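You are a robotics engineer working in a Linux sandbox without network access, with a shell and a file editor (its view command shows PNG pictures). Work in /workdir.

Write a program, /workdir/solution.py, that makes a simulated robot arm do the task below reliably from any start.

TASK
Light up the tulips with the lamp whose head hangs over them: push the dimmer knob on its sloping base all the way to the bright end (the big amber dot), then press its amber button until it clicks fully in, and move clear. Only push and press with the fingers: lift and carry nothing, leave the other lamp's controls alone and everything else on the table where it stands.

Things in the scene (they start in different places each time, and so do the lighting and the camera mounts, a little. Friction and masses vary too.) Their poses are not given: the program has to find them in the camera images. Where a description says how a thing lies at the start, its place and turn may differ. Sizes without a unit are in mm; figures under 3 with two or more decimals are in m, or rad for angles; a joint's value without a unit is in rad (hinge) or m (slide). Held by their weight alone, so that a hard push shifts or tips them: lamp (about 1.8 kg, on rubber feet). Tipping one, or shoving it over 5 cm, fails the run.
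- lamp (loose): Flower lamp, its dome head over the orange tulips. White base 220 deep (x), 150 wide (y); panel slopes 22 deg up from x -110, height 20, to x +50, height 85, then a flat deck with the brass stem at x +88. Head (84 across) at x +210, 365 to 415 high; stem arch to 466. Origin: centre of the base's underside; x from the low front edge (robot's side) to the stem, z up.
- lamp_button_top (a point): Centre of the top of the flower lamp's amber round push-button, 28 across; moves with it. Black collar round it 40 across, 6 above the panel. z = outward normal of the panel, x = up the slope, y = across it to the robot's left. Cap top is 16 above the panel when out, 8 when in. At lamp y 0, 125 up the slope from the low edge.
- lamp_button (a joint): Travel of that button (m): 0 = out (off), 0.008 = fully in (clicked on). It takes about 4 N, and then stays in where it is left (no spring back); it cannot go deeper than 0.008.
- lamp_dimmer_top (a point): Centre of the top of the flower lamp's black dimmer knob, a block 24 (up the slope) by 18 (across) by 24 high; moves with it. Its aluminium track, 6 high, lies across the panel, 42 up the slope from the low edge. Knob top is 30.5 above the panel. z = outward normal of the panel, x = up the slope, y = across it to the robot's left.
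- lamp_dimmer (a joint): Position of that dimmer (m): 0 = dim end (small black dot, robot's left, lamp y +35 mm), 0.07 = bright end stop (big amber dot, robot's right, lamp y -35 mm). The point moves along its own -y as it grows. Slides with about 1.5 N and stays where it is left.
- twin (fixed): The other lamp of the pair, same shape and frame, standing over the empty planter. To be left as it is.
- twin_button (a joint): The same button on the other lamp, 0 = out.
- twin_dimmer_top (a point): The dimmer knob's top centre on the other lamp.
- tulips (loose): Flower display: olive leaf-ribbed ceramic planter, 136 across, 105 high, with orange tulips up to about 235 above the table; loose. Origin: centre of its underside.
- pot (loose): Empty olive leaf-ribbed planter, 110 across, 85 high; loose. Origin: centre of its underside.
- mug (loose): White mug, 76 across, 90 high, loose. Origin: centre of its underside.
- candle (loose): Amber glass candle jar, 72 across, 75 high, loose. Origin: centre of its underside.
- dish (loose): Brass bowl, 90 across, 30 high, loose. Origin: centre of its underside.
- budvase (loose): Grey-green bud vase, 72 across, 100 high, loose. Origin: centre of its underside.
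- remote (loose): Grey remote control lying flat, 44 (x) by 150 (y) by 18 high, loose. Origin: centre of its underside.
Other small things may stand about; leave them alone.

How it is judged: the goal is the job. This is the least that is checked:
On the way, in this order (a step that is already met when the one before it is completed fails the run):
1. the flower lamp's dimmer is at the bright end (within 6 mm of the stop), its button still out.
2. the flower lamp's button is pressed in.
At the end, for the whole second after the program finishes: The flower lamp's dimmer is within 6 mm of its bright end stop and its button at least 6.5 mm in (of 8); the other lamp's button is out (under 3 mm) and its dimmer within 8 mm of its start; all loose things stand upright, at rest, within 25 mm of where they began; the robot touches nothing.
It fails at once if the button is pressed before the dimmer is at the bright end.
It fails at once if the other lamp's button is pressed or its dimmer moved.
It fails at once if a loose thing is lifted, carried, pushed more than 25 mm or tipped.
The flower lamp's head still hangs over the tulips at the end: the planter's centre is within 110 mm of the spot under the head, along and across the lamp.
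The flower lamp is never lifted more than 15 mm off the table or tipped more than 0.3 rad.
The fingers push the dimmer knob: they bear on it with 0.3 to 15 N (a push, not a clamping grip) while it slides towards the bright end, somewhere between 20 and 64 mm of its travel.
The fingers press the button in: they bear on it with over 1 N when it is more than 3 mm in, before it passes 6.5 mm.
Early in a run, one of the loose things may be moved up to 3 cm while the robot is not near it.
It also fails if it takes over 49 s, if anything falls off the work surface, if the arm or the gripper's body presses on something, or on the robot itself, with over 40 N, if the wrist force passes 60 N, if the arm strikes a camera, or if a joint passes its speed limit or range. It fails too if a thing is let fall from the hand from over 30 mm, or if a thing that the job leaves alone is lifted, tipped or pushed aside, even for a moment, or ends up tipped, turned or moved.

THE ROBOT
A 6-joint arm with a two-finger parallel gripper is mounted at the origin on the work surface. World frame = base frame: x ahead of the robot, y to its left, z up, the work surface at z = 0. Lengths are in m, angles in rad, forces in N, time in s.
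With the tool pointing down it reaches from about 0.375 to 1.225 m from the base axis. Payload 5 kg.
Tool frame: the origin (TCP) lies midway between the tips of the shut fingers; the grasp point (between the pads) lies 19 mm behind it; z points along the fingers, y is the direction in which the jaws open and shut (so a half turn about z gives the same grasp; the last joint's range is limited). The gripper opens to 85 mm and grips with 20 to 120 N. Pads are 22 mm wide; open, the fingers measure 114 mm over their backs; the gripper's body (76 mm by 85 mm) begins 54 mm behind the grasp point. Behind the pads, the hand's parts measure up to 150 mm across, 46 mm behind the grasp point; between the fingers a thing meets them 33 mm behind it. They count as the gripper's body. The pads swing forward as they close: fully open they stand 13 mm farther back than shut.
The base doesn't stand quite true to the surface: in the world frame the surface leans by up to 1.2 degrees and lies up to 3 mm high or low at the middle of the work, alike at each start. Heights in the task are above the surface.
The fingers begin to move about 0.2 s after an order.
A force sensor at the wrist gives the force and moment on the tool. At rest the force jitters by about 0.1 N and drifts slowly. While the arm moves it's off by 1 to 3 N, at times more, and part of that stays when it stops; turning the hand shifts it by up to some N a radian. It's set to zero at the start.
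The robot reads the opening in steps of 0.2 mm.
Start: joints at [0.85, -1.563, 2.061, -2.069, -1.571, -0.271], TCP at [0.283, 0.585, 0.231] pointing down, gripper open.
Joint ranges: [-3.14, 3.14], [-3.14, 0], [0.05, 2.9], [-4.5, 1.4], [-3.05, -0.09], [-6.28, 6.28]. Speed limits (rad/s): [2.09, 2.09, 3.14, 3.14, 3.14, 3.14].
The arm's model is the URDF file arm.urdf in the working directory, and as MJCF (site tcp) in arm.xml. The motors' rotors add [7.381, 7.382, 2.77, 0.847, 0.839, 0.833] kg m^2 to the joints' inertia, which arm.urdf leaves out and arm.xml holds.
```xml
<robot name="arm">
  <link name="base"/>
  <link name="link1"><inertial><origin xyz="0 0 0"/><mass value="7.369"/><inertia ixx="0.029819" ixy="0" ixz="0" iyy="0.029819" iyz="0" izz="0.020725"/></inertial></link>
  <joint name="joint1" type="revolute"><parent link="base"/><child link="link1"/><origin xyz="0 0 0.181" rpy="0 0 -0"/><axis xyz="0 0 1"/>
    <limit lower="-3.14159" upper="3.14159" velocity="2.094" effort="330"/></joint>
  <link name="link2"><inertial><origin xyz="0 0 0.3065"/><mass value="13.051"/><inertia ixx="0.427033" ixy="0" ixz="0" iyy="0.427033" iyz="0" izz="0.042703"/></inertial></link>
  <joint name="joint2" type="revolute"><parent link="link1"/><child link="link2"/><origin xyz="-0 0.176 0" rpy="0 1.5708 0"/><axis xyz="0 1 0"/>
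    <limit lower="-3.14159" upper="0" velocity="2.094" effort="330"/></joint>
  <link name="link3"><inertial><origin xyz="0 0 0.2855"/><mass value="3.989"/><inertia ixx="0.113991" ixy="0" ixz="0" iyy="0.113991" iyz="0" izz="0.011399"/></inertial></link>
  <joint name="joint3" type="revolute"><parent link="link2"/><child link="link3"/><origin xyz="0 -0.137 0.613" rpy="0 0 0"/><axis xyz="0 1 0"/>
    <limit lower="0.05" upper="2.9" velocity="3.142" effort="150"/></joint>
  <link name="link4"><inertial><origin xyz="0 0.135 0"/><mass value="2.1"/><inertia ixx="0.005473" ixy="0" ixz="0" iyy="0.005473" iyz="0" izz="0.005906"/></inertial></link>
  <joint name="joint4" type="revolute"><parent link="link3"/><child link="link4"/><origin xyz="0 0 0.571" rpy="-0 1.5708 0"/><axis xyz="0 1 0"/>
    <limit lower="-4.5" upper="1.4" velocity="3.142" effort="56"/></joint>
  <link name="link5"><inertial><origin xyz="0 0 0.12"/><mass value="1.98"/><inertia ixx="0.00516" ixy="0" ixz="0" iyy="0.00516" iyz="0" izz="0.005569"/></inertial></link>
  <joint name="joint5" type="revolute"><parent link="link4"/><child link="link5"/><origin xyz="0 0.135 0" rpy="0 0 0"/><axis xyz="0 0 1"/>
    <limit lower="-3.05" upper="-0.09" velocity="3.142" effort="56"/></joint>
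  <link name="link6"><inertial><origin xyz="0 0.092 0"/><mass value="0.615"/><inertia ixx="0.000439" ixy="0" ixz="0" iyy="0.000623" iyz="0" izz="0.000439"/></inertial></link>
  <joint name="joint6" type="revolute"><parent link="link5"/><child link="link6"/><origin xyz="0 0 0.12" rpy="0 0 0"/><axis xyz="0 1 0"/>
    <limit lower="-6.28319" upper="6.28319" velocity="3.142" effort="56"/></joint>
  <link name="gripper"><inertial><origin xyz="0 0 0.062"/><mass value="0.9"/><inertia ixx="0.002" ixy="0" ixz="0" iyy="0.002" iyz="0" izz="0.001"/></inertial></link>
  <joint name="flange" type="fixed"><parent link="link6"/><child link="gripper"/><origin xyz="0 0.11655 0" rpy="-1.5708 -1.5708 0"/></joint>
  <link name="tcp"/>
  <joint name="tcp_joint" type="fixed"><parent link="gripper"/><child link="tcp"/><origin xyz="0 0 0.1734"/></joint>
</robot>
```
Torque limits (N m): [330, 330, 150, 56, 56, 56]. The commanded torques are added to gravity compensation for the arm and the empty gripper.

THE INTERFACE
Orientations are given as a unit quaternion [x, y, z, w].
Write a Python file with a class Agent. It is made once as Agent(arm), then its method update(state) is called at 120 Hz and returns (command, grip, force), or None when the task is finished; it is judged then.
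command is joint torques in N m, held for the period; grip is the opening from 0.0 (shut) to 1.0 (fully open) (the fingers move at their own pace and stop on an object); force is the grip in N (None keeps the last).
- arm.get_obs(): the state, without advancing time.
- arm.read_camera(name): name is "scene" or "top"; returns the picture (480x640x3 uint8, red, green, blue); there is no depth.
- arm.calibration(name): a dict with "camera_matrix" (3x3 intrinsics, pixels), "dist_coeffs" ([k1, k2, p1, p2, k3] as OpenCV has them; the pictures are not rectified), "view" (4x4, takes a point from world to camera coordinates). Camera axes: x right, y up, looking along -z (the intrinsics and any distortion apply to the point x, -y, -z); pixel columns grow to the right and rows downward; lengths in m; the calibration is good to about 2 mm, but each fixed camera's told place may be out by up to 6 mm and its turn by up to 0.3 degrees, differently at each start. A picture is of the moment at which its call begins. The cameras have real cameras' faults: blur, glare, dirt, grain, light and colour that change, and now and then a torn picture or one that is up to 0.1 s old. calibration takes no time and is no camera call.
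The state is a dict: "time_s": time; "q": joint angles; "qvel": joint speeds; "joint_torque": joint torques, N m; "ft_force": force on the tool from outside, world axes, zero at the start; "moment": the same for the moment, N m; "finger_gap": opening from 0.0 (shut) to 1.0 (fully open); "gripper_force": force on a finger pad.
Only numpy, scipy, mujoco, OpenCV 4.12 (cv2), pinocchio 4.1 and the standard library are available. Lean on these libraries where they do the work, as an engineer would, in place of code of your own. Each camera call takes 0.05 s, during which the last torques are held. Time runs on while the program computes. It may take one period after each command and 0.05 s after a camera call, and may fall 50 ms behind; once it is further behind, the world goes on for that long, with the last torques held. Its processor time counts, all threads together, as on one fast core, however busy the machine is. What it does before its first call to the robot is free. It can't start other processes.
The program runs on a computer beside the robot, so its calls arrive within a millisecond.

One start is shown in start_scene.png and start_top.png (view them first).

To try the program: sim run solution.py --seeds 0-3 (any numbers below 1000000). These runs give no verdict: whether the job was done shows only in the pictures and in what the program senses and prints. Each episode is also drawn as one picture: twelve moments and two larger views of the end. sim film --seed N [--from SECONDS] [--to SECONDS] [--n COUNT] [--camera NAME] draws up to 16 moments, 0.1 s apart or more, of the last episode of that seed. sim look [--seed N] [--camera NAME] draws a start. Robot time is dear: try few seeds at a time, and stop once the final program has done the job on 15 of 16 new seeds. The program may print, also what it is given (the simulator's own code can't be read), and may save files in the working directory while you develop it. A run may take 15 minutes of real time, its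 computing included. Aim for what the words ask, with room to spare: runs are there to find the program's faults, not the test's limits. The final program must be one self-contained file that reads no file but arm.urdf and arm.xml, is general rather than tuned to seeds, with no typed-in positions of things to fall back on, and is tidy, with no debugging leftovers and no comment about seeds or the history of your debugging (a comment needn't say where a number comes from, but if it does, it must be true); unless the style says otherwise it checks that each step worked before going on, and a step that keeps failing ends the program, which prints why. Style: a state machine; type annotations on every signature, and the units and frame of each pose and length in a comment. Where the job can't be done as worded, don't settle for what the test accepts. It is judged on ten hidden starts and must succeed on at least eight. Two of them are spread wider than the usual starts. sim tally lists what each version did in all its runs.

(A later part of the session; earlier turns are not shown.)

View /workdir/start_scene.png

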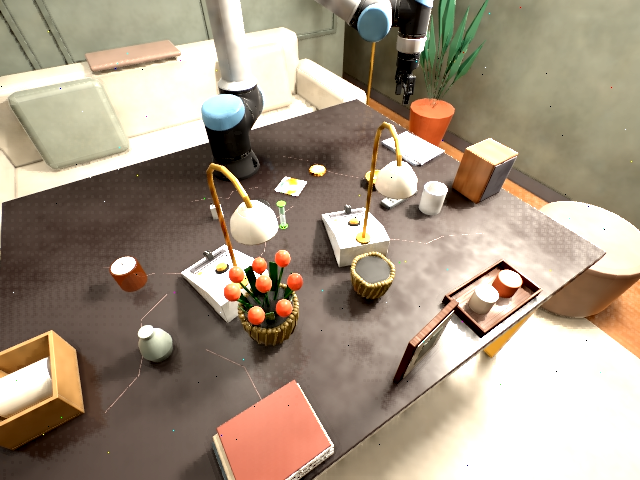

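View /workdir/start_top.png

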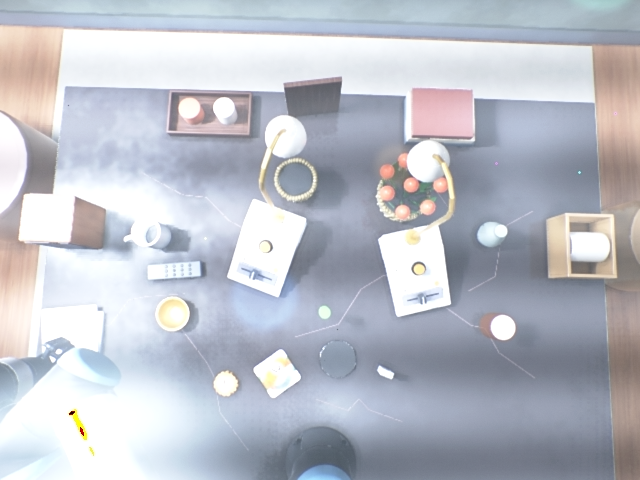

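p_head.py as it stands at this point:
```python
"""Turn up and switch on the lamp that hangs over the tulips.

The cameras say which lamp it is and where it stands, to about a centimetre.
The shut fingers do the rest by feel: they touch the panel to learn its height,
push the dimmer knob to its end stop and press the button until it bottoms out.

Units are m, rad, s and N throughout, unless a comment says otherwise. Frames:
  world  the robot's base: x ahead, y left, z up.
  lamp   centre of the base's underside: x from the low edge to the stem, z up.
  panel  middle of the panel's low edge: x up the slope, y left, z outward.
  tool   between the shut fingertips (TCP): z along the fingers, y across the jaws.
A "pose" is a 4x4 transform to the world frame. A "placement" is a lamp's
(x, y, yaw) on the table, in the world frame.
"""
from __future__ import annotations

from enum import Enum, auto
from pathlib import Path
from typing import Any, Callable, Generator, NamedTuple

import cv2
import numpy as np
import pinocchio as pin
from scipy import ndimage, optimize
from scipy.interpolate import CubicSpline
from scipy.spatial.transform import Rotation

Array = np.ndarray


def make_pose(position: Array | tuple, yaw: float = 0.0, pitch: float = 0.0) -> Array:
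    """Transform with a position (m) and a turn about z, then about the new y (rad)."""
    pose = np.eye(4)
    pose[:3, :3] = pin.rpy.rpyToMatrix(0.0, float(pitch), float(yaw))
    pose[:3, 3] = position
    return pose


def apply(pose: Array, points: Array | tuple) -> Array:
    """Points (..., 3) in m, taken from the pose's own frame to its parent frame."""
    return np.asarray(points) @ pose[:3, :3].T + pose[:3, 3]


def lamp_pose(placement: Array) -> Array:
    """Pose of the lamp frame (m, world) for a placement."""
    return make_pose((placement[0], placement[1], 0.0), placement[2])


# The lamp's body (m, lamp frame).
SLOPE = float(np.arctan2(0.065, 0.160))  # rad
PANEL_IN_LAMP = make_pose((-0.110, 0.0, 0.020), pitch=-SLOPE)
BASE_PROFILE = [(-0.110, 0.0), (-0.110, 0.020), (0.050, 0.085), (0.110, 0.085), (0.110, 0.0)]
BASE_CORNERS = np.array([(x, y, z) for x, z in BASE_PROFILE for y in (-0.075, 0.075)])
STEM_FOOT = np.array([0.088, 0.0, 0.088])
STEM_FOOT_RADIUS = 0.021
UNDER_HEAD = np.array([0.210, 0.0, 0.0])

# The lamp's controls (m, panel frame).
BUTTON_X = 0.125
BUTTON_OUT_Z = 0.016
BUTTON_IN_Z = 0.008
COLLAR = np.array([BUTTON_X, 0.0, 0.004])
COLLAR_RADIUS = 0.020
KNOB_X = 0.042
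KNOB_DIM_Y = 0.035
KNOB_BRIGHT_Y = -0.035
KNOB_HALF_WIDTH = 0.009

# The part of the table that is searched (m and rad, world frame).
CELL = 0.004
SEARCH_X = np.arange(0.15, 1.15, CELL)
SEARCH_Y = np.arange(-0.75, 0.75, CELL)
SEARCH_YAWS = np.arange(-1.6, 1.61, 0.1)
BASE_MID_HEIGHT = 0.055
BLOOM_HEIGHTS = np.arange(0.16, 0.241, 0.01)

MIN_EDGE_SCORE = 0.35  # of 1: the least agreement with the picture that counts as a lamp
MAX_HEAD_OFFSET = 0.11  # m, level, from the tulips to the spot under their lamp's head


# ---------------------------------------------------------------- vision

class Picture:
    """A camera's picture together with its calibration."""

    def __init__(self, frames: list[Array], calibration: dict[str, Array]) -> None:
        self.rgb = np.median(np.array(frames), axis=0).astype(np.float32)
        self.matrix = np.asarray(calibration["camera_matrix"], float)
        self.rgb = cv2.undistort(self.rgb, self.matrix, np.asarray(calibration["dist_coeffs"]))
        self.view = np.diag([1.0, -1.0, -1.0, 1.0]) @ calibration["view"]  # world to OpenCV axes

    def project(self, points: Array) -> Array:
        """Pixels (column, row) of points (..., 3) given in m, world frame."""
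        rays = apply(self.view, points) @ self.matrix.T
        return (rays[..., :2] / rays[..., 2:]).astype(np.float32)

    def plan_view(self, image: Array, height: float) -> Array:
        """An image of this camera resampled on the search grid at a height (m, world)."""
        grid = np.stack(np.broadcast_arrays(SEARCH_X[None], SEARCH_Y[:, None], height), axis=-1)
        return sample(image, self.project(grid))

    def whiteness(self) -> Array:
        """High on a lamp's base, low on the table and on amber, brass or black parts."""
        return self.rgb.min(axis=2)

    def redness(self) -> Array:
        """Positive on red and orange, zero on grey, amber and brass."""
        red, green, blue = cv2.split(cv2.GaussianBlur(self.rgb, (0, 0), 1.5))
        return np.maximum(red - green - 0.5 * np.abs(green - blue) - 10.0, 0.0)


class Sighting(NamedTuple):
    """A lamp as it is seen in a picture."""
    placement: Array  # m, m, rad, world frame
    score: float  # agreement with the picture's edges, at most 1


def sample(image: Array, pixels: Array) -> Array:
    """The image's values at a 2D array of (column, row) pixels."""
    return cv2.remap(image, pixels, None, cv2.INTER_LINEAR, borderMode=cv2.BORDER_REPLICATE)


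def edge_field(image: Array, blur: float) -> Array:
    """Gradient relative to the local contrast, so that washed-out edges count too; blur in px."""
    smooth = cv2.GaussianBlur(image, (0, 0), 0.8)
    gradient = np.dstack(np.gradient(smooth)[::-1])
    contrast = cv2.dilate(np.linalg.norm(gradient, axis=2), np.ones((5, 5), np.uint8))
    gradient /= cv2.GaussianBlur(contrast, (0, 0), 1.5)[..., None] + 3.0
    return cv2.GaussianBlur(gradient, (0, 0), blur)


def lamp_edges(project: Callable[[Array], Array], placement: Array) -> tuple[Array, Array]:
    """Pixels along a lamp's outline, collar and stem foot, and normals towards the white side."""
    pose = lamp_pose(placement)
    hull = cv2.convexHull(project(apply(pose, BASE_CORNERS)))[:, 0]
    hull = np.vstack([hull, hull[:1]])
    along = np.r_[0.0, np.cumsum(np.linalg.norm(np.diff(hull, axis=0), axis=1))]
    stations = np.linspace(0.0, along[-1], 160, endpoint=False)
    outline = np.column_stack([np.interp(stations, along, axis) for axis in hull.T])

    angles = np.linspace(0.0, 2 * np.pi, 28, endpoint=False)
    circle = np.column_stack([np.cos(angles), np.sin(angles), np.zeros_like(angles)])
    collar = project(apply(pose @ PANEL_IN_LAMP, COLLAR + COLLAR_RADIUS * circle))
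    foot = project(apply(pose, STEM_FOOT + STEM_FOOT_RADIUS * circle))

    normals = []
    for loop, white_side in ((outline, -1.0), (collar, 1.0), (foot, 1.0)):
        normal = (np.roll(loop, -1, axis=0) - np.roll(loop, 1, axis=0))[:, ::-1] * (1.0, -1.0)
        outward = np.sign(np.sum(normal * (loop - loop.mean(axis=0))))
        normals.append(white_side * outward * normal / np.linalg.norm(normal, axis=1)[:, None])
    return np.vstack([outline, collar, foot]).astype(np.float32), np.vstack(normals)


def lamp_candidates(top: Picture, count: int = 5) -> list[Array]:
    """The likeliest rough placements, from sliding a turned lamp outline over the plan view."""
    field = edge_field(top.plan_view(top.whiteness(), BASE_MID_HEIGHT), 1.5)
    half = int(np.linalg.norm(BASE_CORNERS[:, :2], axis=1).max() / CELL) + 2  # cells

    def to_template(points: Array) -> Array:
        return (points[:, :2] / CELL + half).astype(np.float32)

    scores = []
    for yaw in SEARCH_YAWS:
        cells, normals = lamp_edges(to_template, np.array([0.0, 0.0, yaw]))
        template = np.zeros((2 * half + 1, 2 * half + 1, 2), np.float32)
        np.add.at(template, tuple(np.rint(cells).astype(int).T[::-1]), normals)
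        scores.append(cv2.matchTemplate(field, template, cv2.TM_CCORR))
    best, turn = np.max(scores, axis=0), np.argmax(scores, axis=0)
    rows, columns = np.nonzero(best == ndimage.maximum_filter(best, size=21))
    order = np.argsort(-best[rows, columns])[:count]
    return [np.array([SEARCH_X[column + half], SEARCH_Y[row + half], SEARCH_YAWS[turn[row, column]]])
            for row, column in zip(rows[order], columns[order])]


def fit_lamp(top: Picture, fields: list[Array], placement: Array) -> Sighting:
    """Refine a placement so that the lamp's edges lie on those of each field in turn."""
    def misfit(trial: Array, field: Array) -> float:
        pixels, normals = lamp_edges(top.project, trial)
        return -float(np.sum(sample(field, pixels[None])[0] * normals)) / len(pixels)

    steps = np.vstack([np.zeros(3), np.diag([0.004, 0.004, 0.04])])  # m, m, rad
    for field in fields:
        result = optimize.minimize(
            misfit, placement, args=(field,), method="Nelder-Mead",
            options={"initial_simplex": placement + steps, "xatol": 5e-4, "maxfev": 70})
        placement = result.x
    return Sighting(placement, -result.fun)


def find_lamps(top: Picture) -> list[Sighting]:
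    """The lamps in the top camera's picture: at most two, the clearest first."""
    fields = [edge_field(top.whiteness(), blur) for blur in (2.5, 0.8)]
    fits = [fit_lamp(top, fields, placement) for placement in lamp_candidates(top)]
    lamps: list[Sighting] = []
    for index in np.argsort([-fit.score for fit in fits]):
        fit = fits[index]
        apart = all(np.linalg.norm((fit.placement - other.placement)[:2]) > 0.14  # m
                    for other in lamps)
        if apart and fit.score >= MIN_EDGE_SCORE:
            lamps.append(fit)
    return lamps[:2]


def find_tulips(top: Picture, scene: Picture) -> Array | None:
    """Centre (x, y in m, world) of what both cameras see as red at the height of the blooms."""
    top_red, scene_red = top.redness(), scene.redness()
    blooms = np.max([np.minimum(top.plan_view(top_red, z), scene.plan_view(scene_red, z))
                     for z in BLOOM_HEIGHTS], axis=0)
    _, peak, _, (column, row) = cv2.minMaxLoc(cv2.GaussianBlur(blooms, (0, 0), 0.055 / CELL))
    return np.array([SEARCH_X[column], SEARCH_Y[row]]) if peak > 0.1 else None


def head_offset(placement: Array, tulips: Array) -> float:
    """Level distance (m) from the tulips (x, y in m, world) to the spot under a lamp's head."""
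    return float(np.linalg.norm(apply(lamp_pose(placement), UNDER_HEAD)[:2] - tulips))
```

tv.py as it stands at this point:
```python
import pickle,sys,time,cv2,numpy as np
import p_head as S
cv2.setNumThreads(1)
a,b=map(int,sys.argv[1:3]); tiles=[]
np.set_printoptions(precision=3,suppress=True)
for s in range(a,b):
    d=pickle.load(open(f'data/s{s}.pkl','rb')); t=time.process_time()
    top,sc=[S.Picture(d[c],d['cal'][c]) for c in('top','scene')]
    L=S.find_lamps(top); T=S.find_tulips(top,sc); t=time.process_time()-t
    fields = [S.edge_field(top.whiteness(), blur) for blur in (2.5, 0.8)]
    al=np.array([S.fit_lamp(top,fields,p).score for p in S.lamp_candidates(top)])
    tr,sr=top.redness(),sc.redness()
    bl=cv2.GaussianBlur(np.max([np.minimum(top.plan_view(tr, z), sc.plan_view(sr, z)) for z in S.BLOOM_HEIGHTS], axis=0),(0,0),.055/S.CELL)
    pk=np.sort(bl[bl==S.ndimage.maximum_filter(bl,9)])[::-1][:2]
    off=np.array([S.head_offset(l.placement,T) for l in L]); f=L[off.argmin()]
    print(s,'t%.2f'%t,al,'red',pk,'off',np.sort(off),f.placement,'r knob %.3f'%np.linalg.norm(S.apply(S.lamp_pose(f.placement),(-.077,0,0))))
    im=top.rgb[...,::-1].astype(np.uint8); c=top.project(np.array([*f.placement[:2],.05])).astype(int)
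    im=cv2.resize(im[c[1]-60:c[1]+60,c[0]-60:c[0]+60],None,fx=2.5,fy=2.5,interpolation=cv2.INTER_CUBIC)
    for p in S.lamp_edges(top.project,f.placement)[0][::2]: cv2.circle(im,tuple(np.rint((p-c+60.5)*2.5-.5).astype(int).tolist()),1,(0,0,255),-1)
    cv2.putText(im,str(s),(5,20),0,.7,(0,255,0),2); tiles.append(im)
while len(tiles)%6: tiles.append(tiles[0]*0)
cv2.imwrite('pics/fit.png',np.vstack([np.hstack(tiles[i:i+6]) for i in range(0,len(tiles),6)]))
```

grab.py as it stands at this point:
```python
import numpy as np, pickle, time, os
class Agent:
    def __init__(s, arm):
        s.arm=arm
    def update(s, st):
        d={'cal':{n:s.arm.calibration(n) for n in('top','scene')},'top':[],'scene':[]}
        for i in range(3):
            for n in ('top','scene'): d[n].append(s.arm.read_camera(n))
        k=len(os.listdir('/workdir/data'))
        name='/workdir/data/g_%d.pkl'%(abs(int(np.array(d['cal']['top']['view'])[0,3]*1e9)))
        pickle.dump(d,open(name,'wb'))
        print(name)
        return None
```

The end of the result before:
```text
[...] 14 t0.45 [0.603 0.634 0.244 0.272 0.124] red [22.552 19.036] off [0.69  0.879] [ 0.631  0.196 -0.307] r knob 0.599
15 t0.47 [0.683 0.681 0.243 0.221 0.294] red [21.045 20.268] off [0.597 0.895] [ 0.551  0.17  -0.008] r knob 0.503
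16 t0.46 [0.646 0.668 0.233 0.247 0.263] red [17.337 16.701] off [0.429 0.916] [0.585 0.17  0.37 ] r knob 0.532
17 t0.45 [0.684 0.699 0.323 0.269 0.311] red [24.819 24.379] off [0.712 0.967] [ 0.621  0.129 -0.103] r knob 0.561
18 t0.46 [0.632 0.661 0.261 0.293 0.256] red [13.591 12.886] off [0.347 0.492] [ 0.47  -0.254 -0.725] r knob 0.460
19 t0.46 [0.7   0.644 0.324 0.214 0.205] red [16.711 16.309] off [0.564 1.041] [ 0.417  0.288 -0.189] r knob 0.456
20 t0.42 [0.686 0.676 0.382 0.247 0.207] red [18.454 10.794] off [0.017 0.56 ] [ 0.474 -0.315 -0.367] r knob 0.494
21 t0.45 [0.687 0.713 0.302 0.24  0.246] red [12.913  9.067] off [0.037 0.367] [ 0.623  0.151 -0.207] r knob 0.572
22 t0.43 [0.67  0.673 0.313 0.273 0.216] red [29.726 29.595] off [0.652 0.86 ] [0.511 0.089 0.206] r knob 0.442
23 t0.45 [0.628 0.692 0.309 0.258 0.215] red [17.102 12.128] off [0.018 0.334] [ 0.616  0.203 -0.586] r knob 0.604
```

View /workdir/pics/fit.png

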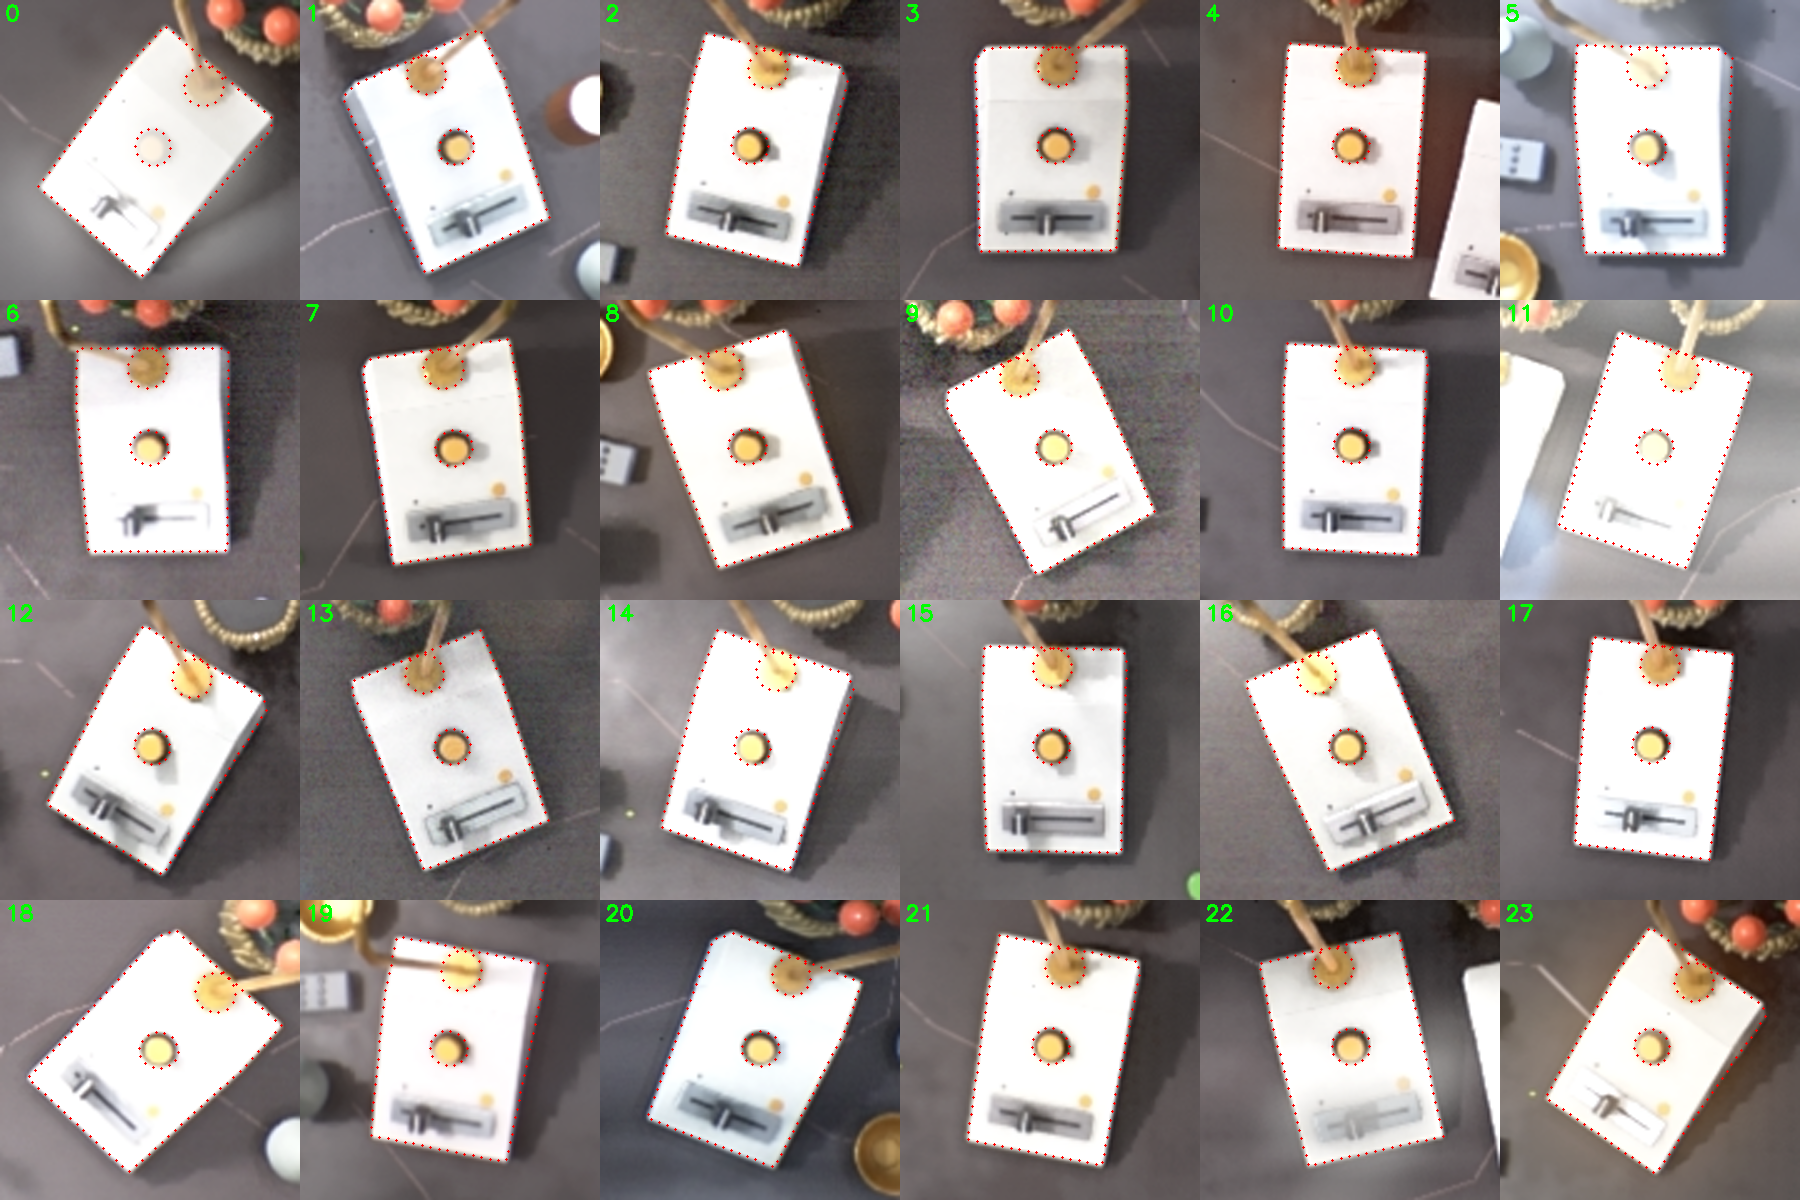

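```bash
cd /workdir; python - <<'E'
s=open('p_head.py').read()
s=s[:s.index('def find_tulips')]
s=s.replace("BLOOM_HEIGHTS = np.arange(0.16, 0.241, 0.01)\n","""
# The space under a lamp's head in which blooms are looked for (m, lamp frame).
BLOOM_RADIUS = 0.09
BLOOM_HEIGHTS = np.arange(0.16, 0.241, 0.01)
""")
s=s.replace("MIN_EDGE_SCORE = 0.35","MIN_EDGE_SCORE = 0.33")
s=s.replace("MAX_HEAD_OFFSET = 0.11  # m, level, from the tulips to the spot under their lamp's head\n","""MIN_BLOOM_SCORE = 0.5  # grey levels: the least redness that counts as tulips
FRAMES_PER_LOOK = 5

# The robot.
PERIOD = 1.0 / 120.0  # s
ROTOR_INERTIA = np.array([7.381, 7.382, 2.77, 0.847, 0.839, 0.833])  # kg m^2
BANDWIDTH = 24.0  # rad/s, of the joint servo
JOINT_SPEED = 1.1  # rad/s, the most that a free move uses
GRIP_FORCE = 40.0  # N, holds the fingers shut
TIP_HALF_X = 0.011  # m, tool frame: half the size of the shut fingertips
TIP_HALF_Y = 0.008  # m, tool frame
WRIST_BEHIND_TIP = 0.290  # m, along the tool's axis
MIN_WRIST_RADIUS = 0.375  # m from the base axis: nearer, the arm folds onto itself

# The way to the lamp: an arc round the robot, short of the stems and over the small things.
TRANSIT_RADIUS = 0.39  # m from the base axis
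TRANSIT_HEIGHT = 0.23  # m, world frame
STANDOFF = np.array([-0.125, 0.0, 0.18])  # m, lamp frame: the top camera sees past the hand

# The fingertips' work on the panel (m, panel frame).
PROBE_SPOT = (0.088, 0.048)  # x, y of bare panel between the track and the button
HOVER_Z = 0.052
PUSH_Z = 0.014
PLACE_TOLERANCE = 0.016  # how far the lamp may be from where the camera puts it
DEPTH_TOLERANCE = 0.003  # how far the pressed button may be from its expected height

# Forces (N) at which the fingers stop.
TOUCH_FORCE = 3.0
END_STOP_FORCE = 6.0
BOTTOM_OUT_FORCE = 10.0
BUMP_FORCE = 14.0  # in any direction in which no contact is meant

MAX_ATTEMPTS = 3  # of each step
TIME_LIMIT = 44.0  # s, after which the arm only withdraws
""")
s+='''def bloom_score(top: Picture, scene: Picture, placement: Array) -> float:
    """How red (grey levels) the space under a lamp's head is to both cameras at once."""
    x, y = np.meshgrid(*[np.arange(-BLOOM_RADIUS, BLOOM_RADIUS, CELL)] * 2)
    disc = np.stack([x, y, np.zeros_like(x)], axis=-1)[np.hypot(x, y) < BLOOM_RADIUS]
    points = apply(lamp_pose(placement), [UNDER_HEAD + disc + (0.0, 0.0, z) for z in BLOOM_HEIGHTS])
    red = [sample(picture.redness(), picture.project(points)) for picture in (top, scene)]
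    return float(np.minimum(*red).max(axis=0).mean())


# ---------------------------------------------------------------- motion

class StepFailed(Exception):
    """A step did not have the effect that it should; the message says why."""


class Arm:
    """Kinematics, joint servo and moves. A move is a generator of one torque per period."""

    def __init__(self) -> None:
        self.model = pin.buildModelFromUrdf("arm.urdf")
        self.data = self.model.createData()
        self.tcp_frame = self.model.getFrameId("tcp")
        self.q = np.zeros(6)  # rad
        self.speed = np.zeros(6)  # rad/s
        self.force = np.zeros(3)  # N, world axes, smoothed
        self.target = np.zeros(6)  # rad
        self.error_integral = np.zeros(6)  # rad s

    def sense(self, state: dict[str, Any]) -> None:
        """Take in this period's readings."""
        self.q = np.asarray(state["q"])
        self.speed = np.asarray(state["qvel"])
        self.force = 0.6 * self.force + 0.4 * np.asarray(state["ft_force"])

    def tool_pose(self, q: Array) -> Array:
        """Pose of the tool (m, world) at joint angles q (rad)."""
        pin.framesForwardKinematics(self.model, self.data, q)
        return self.data.oMf[self.tcp_frame].homogeneous

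    def solve(self, pose: Array, q: Array) -> Array:
        """Joint angles (rad) near q that put the tool at a pose (m, world)."""
        for _ in range(40):
            error = pin.log6(np.linalg.solve(self.tool_pose(q), pose)).vector
            jacobian = pin.computeFrameJacobian(self.model, self.data, q, self.tcp_frame)
            step = np.linalg.solve(jacobian, error)
            q = q + step / max(1.0, np.abs(step).max() / 0.3)
            if np.abs(step).max() < 1e-4:
                room = np.minimum(q - self.model.lowerPositionLimit, self.model.upperPositionLimit - q)
                if room.min() > 0.03:  # rad
                    return q
                break
        raise StepFailed("a pose is out of the arm's reach")

    def servo(self, target: Array, speed: Array, acceleration: Array) -> Array:
        """Torques (N m) that track joint angles (rad) with their first two derivatives."""
        self.target = target
        error = target - self.q
        self.error_integral = np.clip(self.error_integral + error * PERIOD, -0.002, 0.002)
        wanted = (acceleration + 1.8 * BANDWIDTH * (speed - self.speed)
                  + BANDWIDTH ** 2 * error + 0.2 * BANDWIDTH ** 3 * self.error_integral)
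        torque = pin.rnea(self.model, self.data, self.q, self.speed, wanted) + ROTOR_INERTIA * wanted
        torque -= pin.computeGeneralizedGravity(self.model, self.data, self.q)
        return np.clip(torque, -0.6 * self.model.effortLimit, 0.6 * self.model.effortLimit)

    def hold(self, duration: float) -> Generator[Array, None, Array]:
        """Stand still for a time (s); returns the mean force (N, world) over its second half."""
        forces = []
        for _ in range(round(duration / PERIOD)):
            yield self.servo(self.target, np.zeros(6), np.zeros(6))
            forces.append(self.force)
        return np.mean(forces[len(forces) // 2:], axis=0)

    def rest(self) -> Generator[Array, None, None]:
        """Leave the still arm on gravity compensation, which is safe to hold during a look."""
        yield np.zeros(6)
        self.target = self.q
        self.error_integral = np.zeros(6)

    def follow(self, poses: list[Array], speed: float) -> Generator[Array, None, None]:
        """Move smoothly through evenly spaced tool poses (m, world) at a mean speed (m/s)."""
        knots = [self.target]
        for pose in poses[1:]:
            knots.append(self.solve(pose, knots[-1]))
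        stations = np.linspace(0.0, 1.0, len(knots))
        path = CubicSpline(stations, knots)
        progress = np.polynomial.Polynomial([0, 0, 0, 10, -15, 6])  # least jerk
        rate, rate_change = progress.deriv(), progress.deriv(2)
        length = np.linalg.norm(np.diff([pose[:3, 3] for pose in poses], axis=0), axis=1).sum()
        duration = max(0.3 + length / speed, rate(0.5) * np.abs(path(stations, 1)).max() / JOINT_SPEED)
        phases = np.linspace(0.0, 1.0, round(duration / PERIOD) + 1)
        tare = self.force
        for s, ds, dds in zip(progress(phases), rate(phases) / duration,
                              rate_change(phases) / duration ** 2):
            yield self.servo(path(s), path(s, 1) * ds, path(s, 2) * ds ** 2 + path(s, 1) * dds)
            if np.linalg.norm(self.force) > np.linalg.norm(tare) + BUMP_FORCE:
                self.target = self.q
                raise StepFailed("the hand bumped into something")

    def move_straight(self, goal: Array, speed: float = 0.1) -> Generator[Array, None, None]:
        """Move the tool along a line to a pose (m, world) at a mean speed (m/s)."""
        yield from self.follow(blend(self.tool_pose(self.target), goal, 8), speed)

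    def move_round(self, goal: Array, speed: float = 0.35) -> Generator[Array, None, None]:
        """Move the tool round the base axis to a pose (m, world) at a mean speed (m/s)."""
        poses = blend(self.tool_pose(self.target), goal, 16)
        start, end = (complex(*pose[:2, 3]) for pose in (poses[0], goal))
        for pose, share in zip(poses, np.linspace(0.0, 1.0, len(poses))):
            point = start * (end / start) ** share
            pose[:2, 3] = point.real, point.imag
        yield from self.follow(poses, speed)

    def push(self, direction: Array, distance: float, speed: float,
             force: float, tare: Array) -> Generator[Array, None, bool]:
        """Creep along a direction (world) until a force (N) holds the tool still.

        The tool slows from its speed (m/s) as the force builds up; tare (N, world) is the
        sensor's reading out of contact. Returns False if the distance (m) runs out first.
        """
        start = self.tool_pose(self.target)
        travel, velocity, held = 0.0, 0.0, 0.0  # m, m/s, s
        while held < 0.25:
            if travel >= distance:
                return False
            load = self.force - tare
            resistance = -load @ direction
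            if np.linalg.norm(load + resistance * direction) > BUMP_FORCE:
                raise StepFailed("the fingers caught on something")
            held = held + PERIOD if resistance > 0.85 * force else max(held - PERIOD, 0.0)
            wanted = speed * np.clip(1.5 * (1.0 - resistance / force), -0.5, 1.0)
            velocity += min(wanted - velocity, 0.15 * PERIOD)  # speeds up at 0.15 m/s^2 at most
            travel += velocity * PERIOD
            target = self.solve(make_pose(travel * direction) @ start, self.target)
            yield self.servo(target, (target - self.target) / PERIOD, np.zeros(6))
        return True


def blend(start: Array, goal: Array, count: int) -> list[Array]:
    """Evenly spaced poses (m, world) from start to goal, both included."""
    shares = np.linspace(0.0, 1.0, count)
    turns = Slerp([0.0, 1.0], Rotation.from_matrix([start[:3, :3], goal[:3, :3]]))(shares)
    poses = np.linspace(start, goal, count)
    poses[:, :3, :3] = turns.as_matrix()
    return list(poses)


def hand_pose(tip: Array, yaw: float, lean: float) -> Array:
    """Tool pose with its tip at a point (m, world), facing along yaw and leaning back (rad)."""
    return make_pose(tip, yaw, np.pi - lean)


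def reachable_lean(tip: Array, yaw: float) -> float:
    """The lean (rad) nearest to square on the panel that leaves the wrist room; tip in m, world."""
    for lean in np.linspace(SLOPE, 0.0, 12):
        wrist = apply(hand_pose(tip, yaw, lean), (0.0, 0.0, -WRIST_BEHIND_TIP))
        if np.linalg.norm(wrist[:2]) >= MIN_WRIST_RADIUS:
            break
    return float(lean)


# ---------------------------------------------------------------- the task

class State(Enum):
    SURVEY = auto()
    TRANSIT = auto()
    LOCATE = auto()
    PROBE = auto()
    SLIDE = auto()
    PRESS = auto()
    WITHDRAW = auto()
    DONE = auto()


Step = Generator[Array, None, State]  # yields torques (N m), returns the next state


class Agent:
    """The state machine. Each step checks its effect and raises StepFailed if it is missing."""

    def __init__(self, arm: Any) -> None:
        cv2.setNumThreads(1)
        self.robot = arm
        self.arm = Arm()
        self.time = 0.0  # s
        self.state = State.SURVEY
        self.placement = np.zeros(3)  # of the flower lamp: m, m, rad, world frame
        self.panel = np.eye(4)  # pose of its panel (m, world), corrected by touch
        self.at_panel = False
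        self.machine = self.run()

    def update(self, state: dict[str, Any]) -> tuple[Array, float, float] | None:
        """One control period; the fingers are kept shut throughout."""
        self.time = state["time_s"]
        self.arm.sense(state)
        torque = next(self.machine, None)
        return None if torque is None else (torque, 0.0, GRIP_FORCE)

    def run(self) -> Generator[Array, None, None]:
        """Run the steps; after a failure, back off and try again or give up."""
        # state: (its step, the state to try again from, the state to give up in)
        table = {
            State.SURVEY: (self.survey, State.SURVEY, State.DONE),
            State.TRANSIT: (self.transit, State.TRANSIT, State.DONE),
            State.LOCATE: (self.locate, State.LOCATE, State.WITHDRAW),
            State.PROBE: (self.probe, State.LOCATE, State.WITHDRAW),
            State.SLIDE: (self.slide, State.LOCATE, State.WITHDRAW),
            State.PRESS: (self.press, State.PRESS, State.WITHDRAW),
            State.WITHDRAW: (self.withdraw, State.WITHDRAW, State.DONE),
        }
        while self.state is not State.DONE:
            step, try_again, give_up = table[self.state]
            try:
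                self.state = yield from step()
            except StepFailed as reason:
                self.failures[self.state] += 1
                again = self.failures[self.state] < MAX_ATTEMPTS and self.time < TIME_LIMIT
                print(f"{self.state.name} failed: {reason}; {'trying again' if again else 'giving up'}")
                self.state = try_again if again else give_up
                yield from self.arm.hold(0.2)

    # Steps

    def survey(self) -> Step:
        """Find the lamps and choose the one with tulips under its head."""
        yield from self.arm.rest()
        top, scene = self.look("top"), self.look("scene")
        lamps = find_lamps(top)
        blooms = [bloom_score(top, scene, lamp.placement) for lamp in lamps]
        yield from self.arm.rest()
        runner_up, best = sorted([0.0, 0.0] + blooms)[-2:]
        if best < max(MIN_BLOOM_SCORE, 1.5 * runner_up):
            raise StepFailed(f"of {len(lamps)} lamps seen, none clearly hangs over the tulips")
        self.placement = lamps[blooms.index(best)].placement
        return State.TRANSIT

    def transit(self) -> Step:
        """Draw the hand in and swing it round to the front of the lamp."""
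        for pose in (self.arm.tool_pose(self.arm.target), self.standoff(upright=True)):
            pose[:2, 3] *= TRANSIT_RADIUS / np.linalg.norm(pose[:2, 3])
            pose[2, 3] = TRANSIT_HEIGHT
            yield from self.arm.move_round(pose)
        return State.LOCATE

    def locate(self) -> Step:
        """Find the lamp afresh with the hand beside it, since it may have been moved."""
        yield from self.stand_off()
        yield from self.arm.rest()
        lamps = find_lamps(self.look("top"))
        yield from self.arm.rest()
        for lamp in lamps:
            if np.linalg.norm((lamp.placement - self.placement)[:2]) < 0.06:  # m
                self.placement = lamp.placement
                self.panel = lamp_pose(self.placement) @ PANEL_IN_LAMP
                return State.PROBE
        raise StepFailed("the flower lamp is no longer seen where it stood")

    def probe(self) -> Step:
        """Touch the bare panel to learn its height, which the top camera cannot tell."""
        lean = self.lean_at(KNOB_X)
        yield from self.arm.move_straight(self.over_panel(*PROBE_SPOT, HOVER_Z, lean), 0.2)
        self.at_panel = True
        yield from self.arm.move_straight(self.over_panel(*PROBE_SPOT, PLACE_TOLERANCE, lean))
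        tare = yield from self.arm.hold(0.25)
        if not (yield from self.push((0, 0, -1), 2 * PLACE_TOLERANCE, 0.008, TOUCH_FORCE, tare)):
            raise StepFailed("the fingers did not meet the panel")
        self.panel = self.panel @ make_pose((0.0, 0.0, self.fingertip()[2]))
        yield from self.leave_panel()
        return State.SLIDE

    def slide(self) -> Step:
        """Come down beyond the dim end and sweep the knob before the fingers to its stop."""
        lean = self.lean_at(KNOB_X)
        beside_knob = KNOB_HALF_WIDTH + TIP_HALF_Y  # m, panel y
        start_y = KNOB_DIM_Y + beside_knob + PLACE_TOLERANCE
        stop_y = KNOB_BRIGHT_Y + beside_knob
        yield from self.arm.move_straight(self.over_panel(KNOB_X, start_y, HOVER_Z, lean))
        self.at_panel = True
        yield from self.arm.move_straight(self.over_panel(KNOB_X, start_y, PUSH_Z, lean), 0.06)
        tare = yield from self.arm.hold(0.25)
        stopped = yield from self.push(
            (0, -1, 0), start_y - stop_y - 0.010, 0.02, END_STOP_FORCE, tare)
        if not stopped:
            stopped = yield from self.push(
                (0, -1, 0), 0.010 + PLACE_TOLERANCE, 0.008, END_STOP_FORCE, tare)
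        short_by = self.fingertip()[1] - stop_y  # m, panel y
        yield from self.shift((0.0, 0.005, 0.0))
        if not stopped:
            raise StepFailed("the dimmer's end stop was not felt")
        if abs(short_by) > PLACE_TOLERANCE:
            raise StepFailed(f"the fingers stuck {1000 * short_by:.0f} mm before the bright end")
        self.panel = self.panel @ make_pose((0.0, short_by, 0.0))
        return State.PRESS

    def press(self) -> Step:
        """Press the button until it bottoms out, and check how deep it went."""
        lean = self.lean_at(BUTTON_X)
        yield from self.leave_panel()
        yield from self.arm.move_straight(self.over_panel(BUTTON_X, 0.0, HOVER_Z, lean))
        self.at_panel = True
        start_z = BUTTON_OUT_Z + 2 * DEPTH_TOLERANCE
        yield from self.arm.move_straight(self.over_panel(BUTTON_X, 0.0, start_z, lean))
        tare = yield from self.arm.hold(0.25)
        stopped = yield from self.push((0, 0, -1), start_z, 0.008, BOTTOM_OUT_FORCE, tare)
        proud_by = self.fingertip()[2] - BUTTON_IN_Z  # m, panel z
        if not stopped or abs(proud_by) > DEPTH_TOLERANCE:
            raise StepFailed(f"the press ended {1000 * proud_by:+.1f} mm from the button's full depth")
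        print("The dimmer is at its bright end and the button is in.")
        return State.WITHDRAW

    def withdraw(self) -> Step:
        """Move clear of the lamp."""
        yield from self.stand_off()
        return State.DONE

    # Parts of steps

    def look(self, camera: str) -> Picture:
        """Several frames merged into one picture, against grain and torn frames."""
        frames = [self.robot.read_camera(camera) for _ in range(FRAMES_PER_LOOK)]
        return Picture(frames, self.robot.calibration(camera))

    def standoff(self, upright: bool = False) -> Array:
        """Tool pose (m, world) above the lamp's front edge, clear of everything."""
        tip, yaw = apply(lamp_pose(self.placement), STANDOFF), self.placement[2]
        return hand_pose(tip, yaw, 0.0 if upright else reachable_lean(tip, yaw))

    def stand_off(self) -> Generator[Array, None, None]:
        """Go to the standoff pose and check that the hand got there."""
        yield from self.leave_panel()
        goal = self.standoff()
        yield from self.arm.move_straight(goal, 0.2)
        yield from self.arm.hold(0.2)
        if np.linalg.norm((self.arm.tool_pose(self.arm.q) - goal)[:3, 3]) > 0.01:  # m
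            raise StepFailed("the hand did not get clear of the lamp")

    def leave_panel(self) -> Generator[Array, None, None]:
        """Rise along the panel's normal to above its controls, if the fingers are among them."""
        if self.at_panel:
            yield from self.shift((0.0, 0.0, HOVER_Z - self.fingertip()[2]))
            self.at_panel = False

    def lean_at(self, x: float) -> float:
        """The hand's lean (rad) for work at x (m, panel frame)."""
        return reachable_lean(apply(self.panel, (x, 0.0, HOVER_Z)), self.placement[2])

    def over_panel(self, x: float, y: float, z: float, lean: float) -> Array:
        """Tool pose (m, world) with the tips over x, y and their lowest edge at z (m, panel)."""
        tip = apply(self.panel, (x, y, z + TIP_HALF_X * np.sin(SLOPE - lean)))
        return hand_pose(tip, self.placement[2], lean)

    def fingertip(self) -> Array:
        """Measured x, y of the fingertips and z of their lowest edge (m, panel frame)."""
        tool = np.linalg.solve(self.panel, self.arm.tool_pose(self.arm.q))
        return tool[:3, 3] - (0.0, 0.0, TIP_HALF_X * abs(tool[2, 0]))

    def shift(self, offset: tuple[float, float, float]) -> Generator[Array, None, None]:
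        """Move the tool by an offset (m, panel axes)."""
        move = make_pose(self.panel[:3, :3] @ offset)
        yield from self.arm.move_straight(move @ self.arm.tool_pose(self.arm.target))

    def push(self, direction: tuple[int, int, int], distance: float, speed: float,
             force: float, tare: Array) -> Generator[Array, None, bool]:
        """Arm.push with its direction in panel axes."""
        return (yield from self.arm.push(self.panel[:3, :3] @ direction, distance, speed, force, tare))
'''
s=s.replace("import Rotation\n","import Rotation, Slerp\n").replace("from pathlib import Path\n","").replace("from enum","from collections import Counter\nfrom enum")
s=s.replace("        self.at_panel = False\n        self.machine","        self.at_panel = False\n        self.failures: Counter[State] = Counter()\n        self.machine")
open('solution.py','w').write(s)
t=open('tv.py').read().replace('p_head','solution').replace("T=S.find_tulips(top,sc)","B=np.array([S.bloom_score(top,sc,l.placement) for l in L])")
a=t.index("    tr,sr");b=t.index("    print(s")
t=t[:a]+"    f=L[B.argmax()]\n"+t[b:].replace("'red',pk,'off',np.sort(off)","'red',np.sort(B)")
open('tv.py','w').write(t)
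E
rm p_head.py; python tv.py 0 24
python - <<'E'
import solution as S,numpy as np
np.set_printoptions(precision=3,suppress=True)
a=S.Arm();q=np.array([0.85, -1.563, 2.061, -2.069, -1.571, -0.271]);print(a.tool_pose(q)); print(S.hand_pose((.4,0,.2),0,.3))
E
python -c "import matplotlib; print(1)"
```

```text
0 t0.47 [0.598 0.699 0.297 0.282 0.235] red [ 0.    17.865] [ 0.625  0.143 -0.721] r knob 0.599
1 t0.42 [0.658 0.641 0.214 0.319 0.235] red [ 0.    13.766] [ 0.582 -0.277  0.402] r knob 0.596
2 t0.43 [0.659 0.687 0.268 0.201 0.15 ] red [ 0.025 23.102] [ 0.61   0.255 -0.23 ] r knob 0.600
3 t0.43 [0.636 0.696 0.263 0.269 0.224] red [ 0.397 25.947] [ 0.581 -0.225  0.034] r knob 0.553
4 t0.42 [0.708 0.694 0.308 0.296 0.111] red [ 0.037 18.461] [ 0.604  0.067 -0.059] r knob 0.531
5 t0.43 [0.624 0.674 0.231 0.23  0.182] red [ 0.    18.479] [ 0.576 -0.266  0.254] r knob 0.577
6 t0.41 [0.646 0.697 0.271 0.28  0.177] red [ 0.015 22.14 ] [0.459 0.233 0.016] r knob 0.446
7 t0.43 [0.651 0.698 0.256 0.248 0.176] red [ 0.021 21.472] [ 0.521 -0.177  0.174] r knob 0.484
8 t0.43 [0.659 0.695 0.285 0.243 0.146] red [ 0.002 23.9  ] [0.518 0.238 0.322] r knob 0.494
9 t0.43 [0.652 0.647 0.292 0.23  0.181] red [ 1.321 14.883] [ 0.616 -0.131  0.455] r knob 0.571
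10 t0.42 [0.704 0.674 0.301 0.238 0.144] red [ 0.    21.354] [ 0.623  0.137 -0.028] r knob 0.564
11 t0.41 [0.557 0.525 0.246 0.224 0.227] red [0.   5.37] [ 0.56   0.186 -0.363] r knob 0.532
12 t0.41 [0.625 0.697 0.246 0.166 0.199] red [ 0.286 20.077] [ 0.562 -0.212 -0.074] r knob 0.527
13 t0.42 [0.618 0.675 0.245 0.219 0.185] red [ 1.022 16.222] [ 0.605 -0.082  0.369] r knob 0.545
14 t0.41 [0.603 0.634 0.244 0.272 0.124] red [ 0.201 20.13 ] [ 0.595 -0.173  0.661] r knob 0.578
15 t0.41 [0.683 0.681 0.243 0.221 0.294] red [ 0.    22.944] [ 0.551  0.17  -0.008] r knob 0.503
16 t0.41 [0.646 0.668 0.233 0.247 0.263] red [ 0.492 20.701] [ 0.499 -0.37   0.172] r knob 0.571
17 t0.41 [0.684 0.699 0.323 0.269 0.311] red [ 0.    23.559] [ 0.621  0.129 -0.103] r knob 0.561
18 t0.41 [0.632 0.661 0.261 0.293 0.256] red [ 0.069 16.59 ] [ 0.47  -0.254 -0.725] r knob 0.460
19 t0.42 [0.7   0.644 0.324 0.214 0.205] red [ 0.077 20.045] [ 0.523 -0.137 -0.477] r knob 0.466
20 t0.40 [0.686 0.676 0.382 0.247 0.207] red [ 0.    23.891] [ 0.474 -0.315 -0.367] r knob 0.494
21 t0.40 [0.687 0.713 0.302 0.24  0.246] red [ 0.    15.558] [ 0.623  0.151 -0.207] r knob 0.572
22 t0.39 [0.67  0.673 0.313 0.273 0.216] red [ 0.19  22.459] [ 0.499 -0.127  0.184] r knob 0.446
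23 t0.41 [0.628 0.692 0.309 0.258 0.215] red [ 0.   21.46] [ 0.616  0.203 -0.586] r knob 0.604
[[ 0.435  0.901  0.     0.283]
 [ 0.901 -0.435  0.     0.585]
 [ 0.     0.    -1.     0.231]
 [ 0.     0.     0.     1.   ]]
[[-0.955  0.     0.296  0.4  ]
 [ 0.     1.     0.     0.   ]
 [-0.296  0.    -0.955  0.2  ]
 [ 0.     0.     0.     1.   ]]
Traceback (most recent call last):
  File "<string>", line 1, in <module>
    import matplotlib; print(1)
    ^^^^^^^^^^^^^^^^^
ModuleNotFoundError: No module named 'matplotlib'
```

```bash
cd /workdir; sed -i 's/return make_pose(tip, yaw, np.pi - lean)/return make_pose(tip, yaw, -lean) @ np.diag([1.0, -1.0, -1.0, 1.0])/' solution.py
cat > dev_tail.py <<'E'

import pickle
_A=Agent
np.set_printoptions(precision=4,suppress=True)
class Agent(_A):
    def __init__(s,arm):
        super().__init__(arm); s.log=[]; s.prev=None; s.pics=[]
    def look(s,c):
        p=super().look(c); s.pics.append((s.time,c,p.rgb.astype(np.uint8))); return p
    def update(s,st):
        r=super().update(st)
        if s.state!=s.prev:
            corr=np.linalg.solve(lamp_pose(s.placement)@PANEL_IN_LAMP,s.panel)[:3,3]*1000
            print('%.1f'%s.time,s.state.name,s.placement,'corr',corr.round(1),'tip',(s.fingertip()*1000).round(1),'lean %.2f'%s.lean_at(KNOB_X)); s.prev=s.state
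        if r is None:
            list(s.arm.rest())
            top=s.look('top'); s.look('scene')
            l=min(find_lamps(top),key=lambda l:np.linalg.norm((l.placement-s.placement)[:2]))
            print('end shift',l.placement-s.placement,l.score)
            cal={c:s.robot.calibration(c) for c in('top','scene')}
            name='/workdir/data/g_%d.pkl'%abs(int(cal['top']['view'][0,3]*1e9))
            pickle.dump(dict(log=np.array(s.log),pics=s.pics,cal=cal,pl=s.placement),open(name,'wb')); print(name)
        else:
            s.log.append(np.r_[s.time,s.state.value,s.fingertip()*1000,s.panel[:3,:3].T@st['ft_force'],
              s.panel[:3,:3].T@(s.arm.tool_pose(s.arm.target)-s.arm.tool_pose(s.arm.q))[:3,3]*1000,r[0],s.arm.q,st['finger_gap']])
        return r
E
cat > dev.sh <<'E'
cat ${2:-solution.py} dev_tail.py > dev.py
sim run dev.py --seeds $1 | awk '/^seed/{s=$2; sub(":","",s)} /data\/g_/{system("mv "$1" /workdir/data/r"s".pkl");next} {print}'
E
cat > lg.py <<'E'
import pickle,sys,numpy as np
np.set_printoptions(precision=1,suppress=True,linewidth=200,floatmode='fixed')
L=pickle.load(open(f'data/r{sys.argv[1]}.pkl','rb'))['log'];a,b,n=map(float,sys.argv[2:5])
for r in L[(L[:,0]>=a)&(L[:,0]<=b)][::int(n)]: print('%.2f %d'%tuple(r[:2]),r[2:5],'F',r[5:8],'e',r[8:11],'tau',r[11:17])
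E
time bash dev.sh 1; python lg.py 1 0 50 24
```

```text
seed 1: stopped at 49.00 s: out of time (49.0 s, 0.86 s of it while the program computed)
  peaks (forces smoothed over 0.04 s; joint_speed as a share of its limit): {'wrist_N': 7.32, 'joint_speed': 0.53}
  printed:
    0.0 SURVEY [0. 0. 0.] corr [ 94.4   0.  -59.9] tip [282.3 585.  230.5] lean 0.00
    1.0 TRANSIT [ 0.5817 -0.2764  0.4036] corr [-300.7  482.6  100.6] tip [282.3 585.1 230.6] lean 0.00
    5.0 LOCATE [ 0.5817 -0.2764  0.4036] corr [-300.7  482.6  100.6] tip [ 319.9 -223.1  230. ] lean 0.00
    7.1 PROBE [ 0.5817 -0.2764  0.4037] corr [0. 0. 0.] tip [ 46.4   0.  153.8] lean 0.39
seed 1 drawn, picture: /workdir/pics/film_25_1.png
1 run

real	0m56.924s
user	0m0.030s
sys	0m0.011s
Traceback (most recent call last):
  File "/workdir/lg.py", line 3, in <module>
    L=pickle.load(open(f'data/r{sys.argv[1]}.pkl','rb'))['log'];a,b,n=map(float,sys.argv[2:5])
                  ~~~~^^^^^^^^^^^^^^^^^^^^^^^^^^^^^^^^^
FileNotFoundError: [Errno 2] No such file or directory: 'data/r1.pkl'
```

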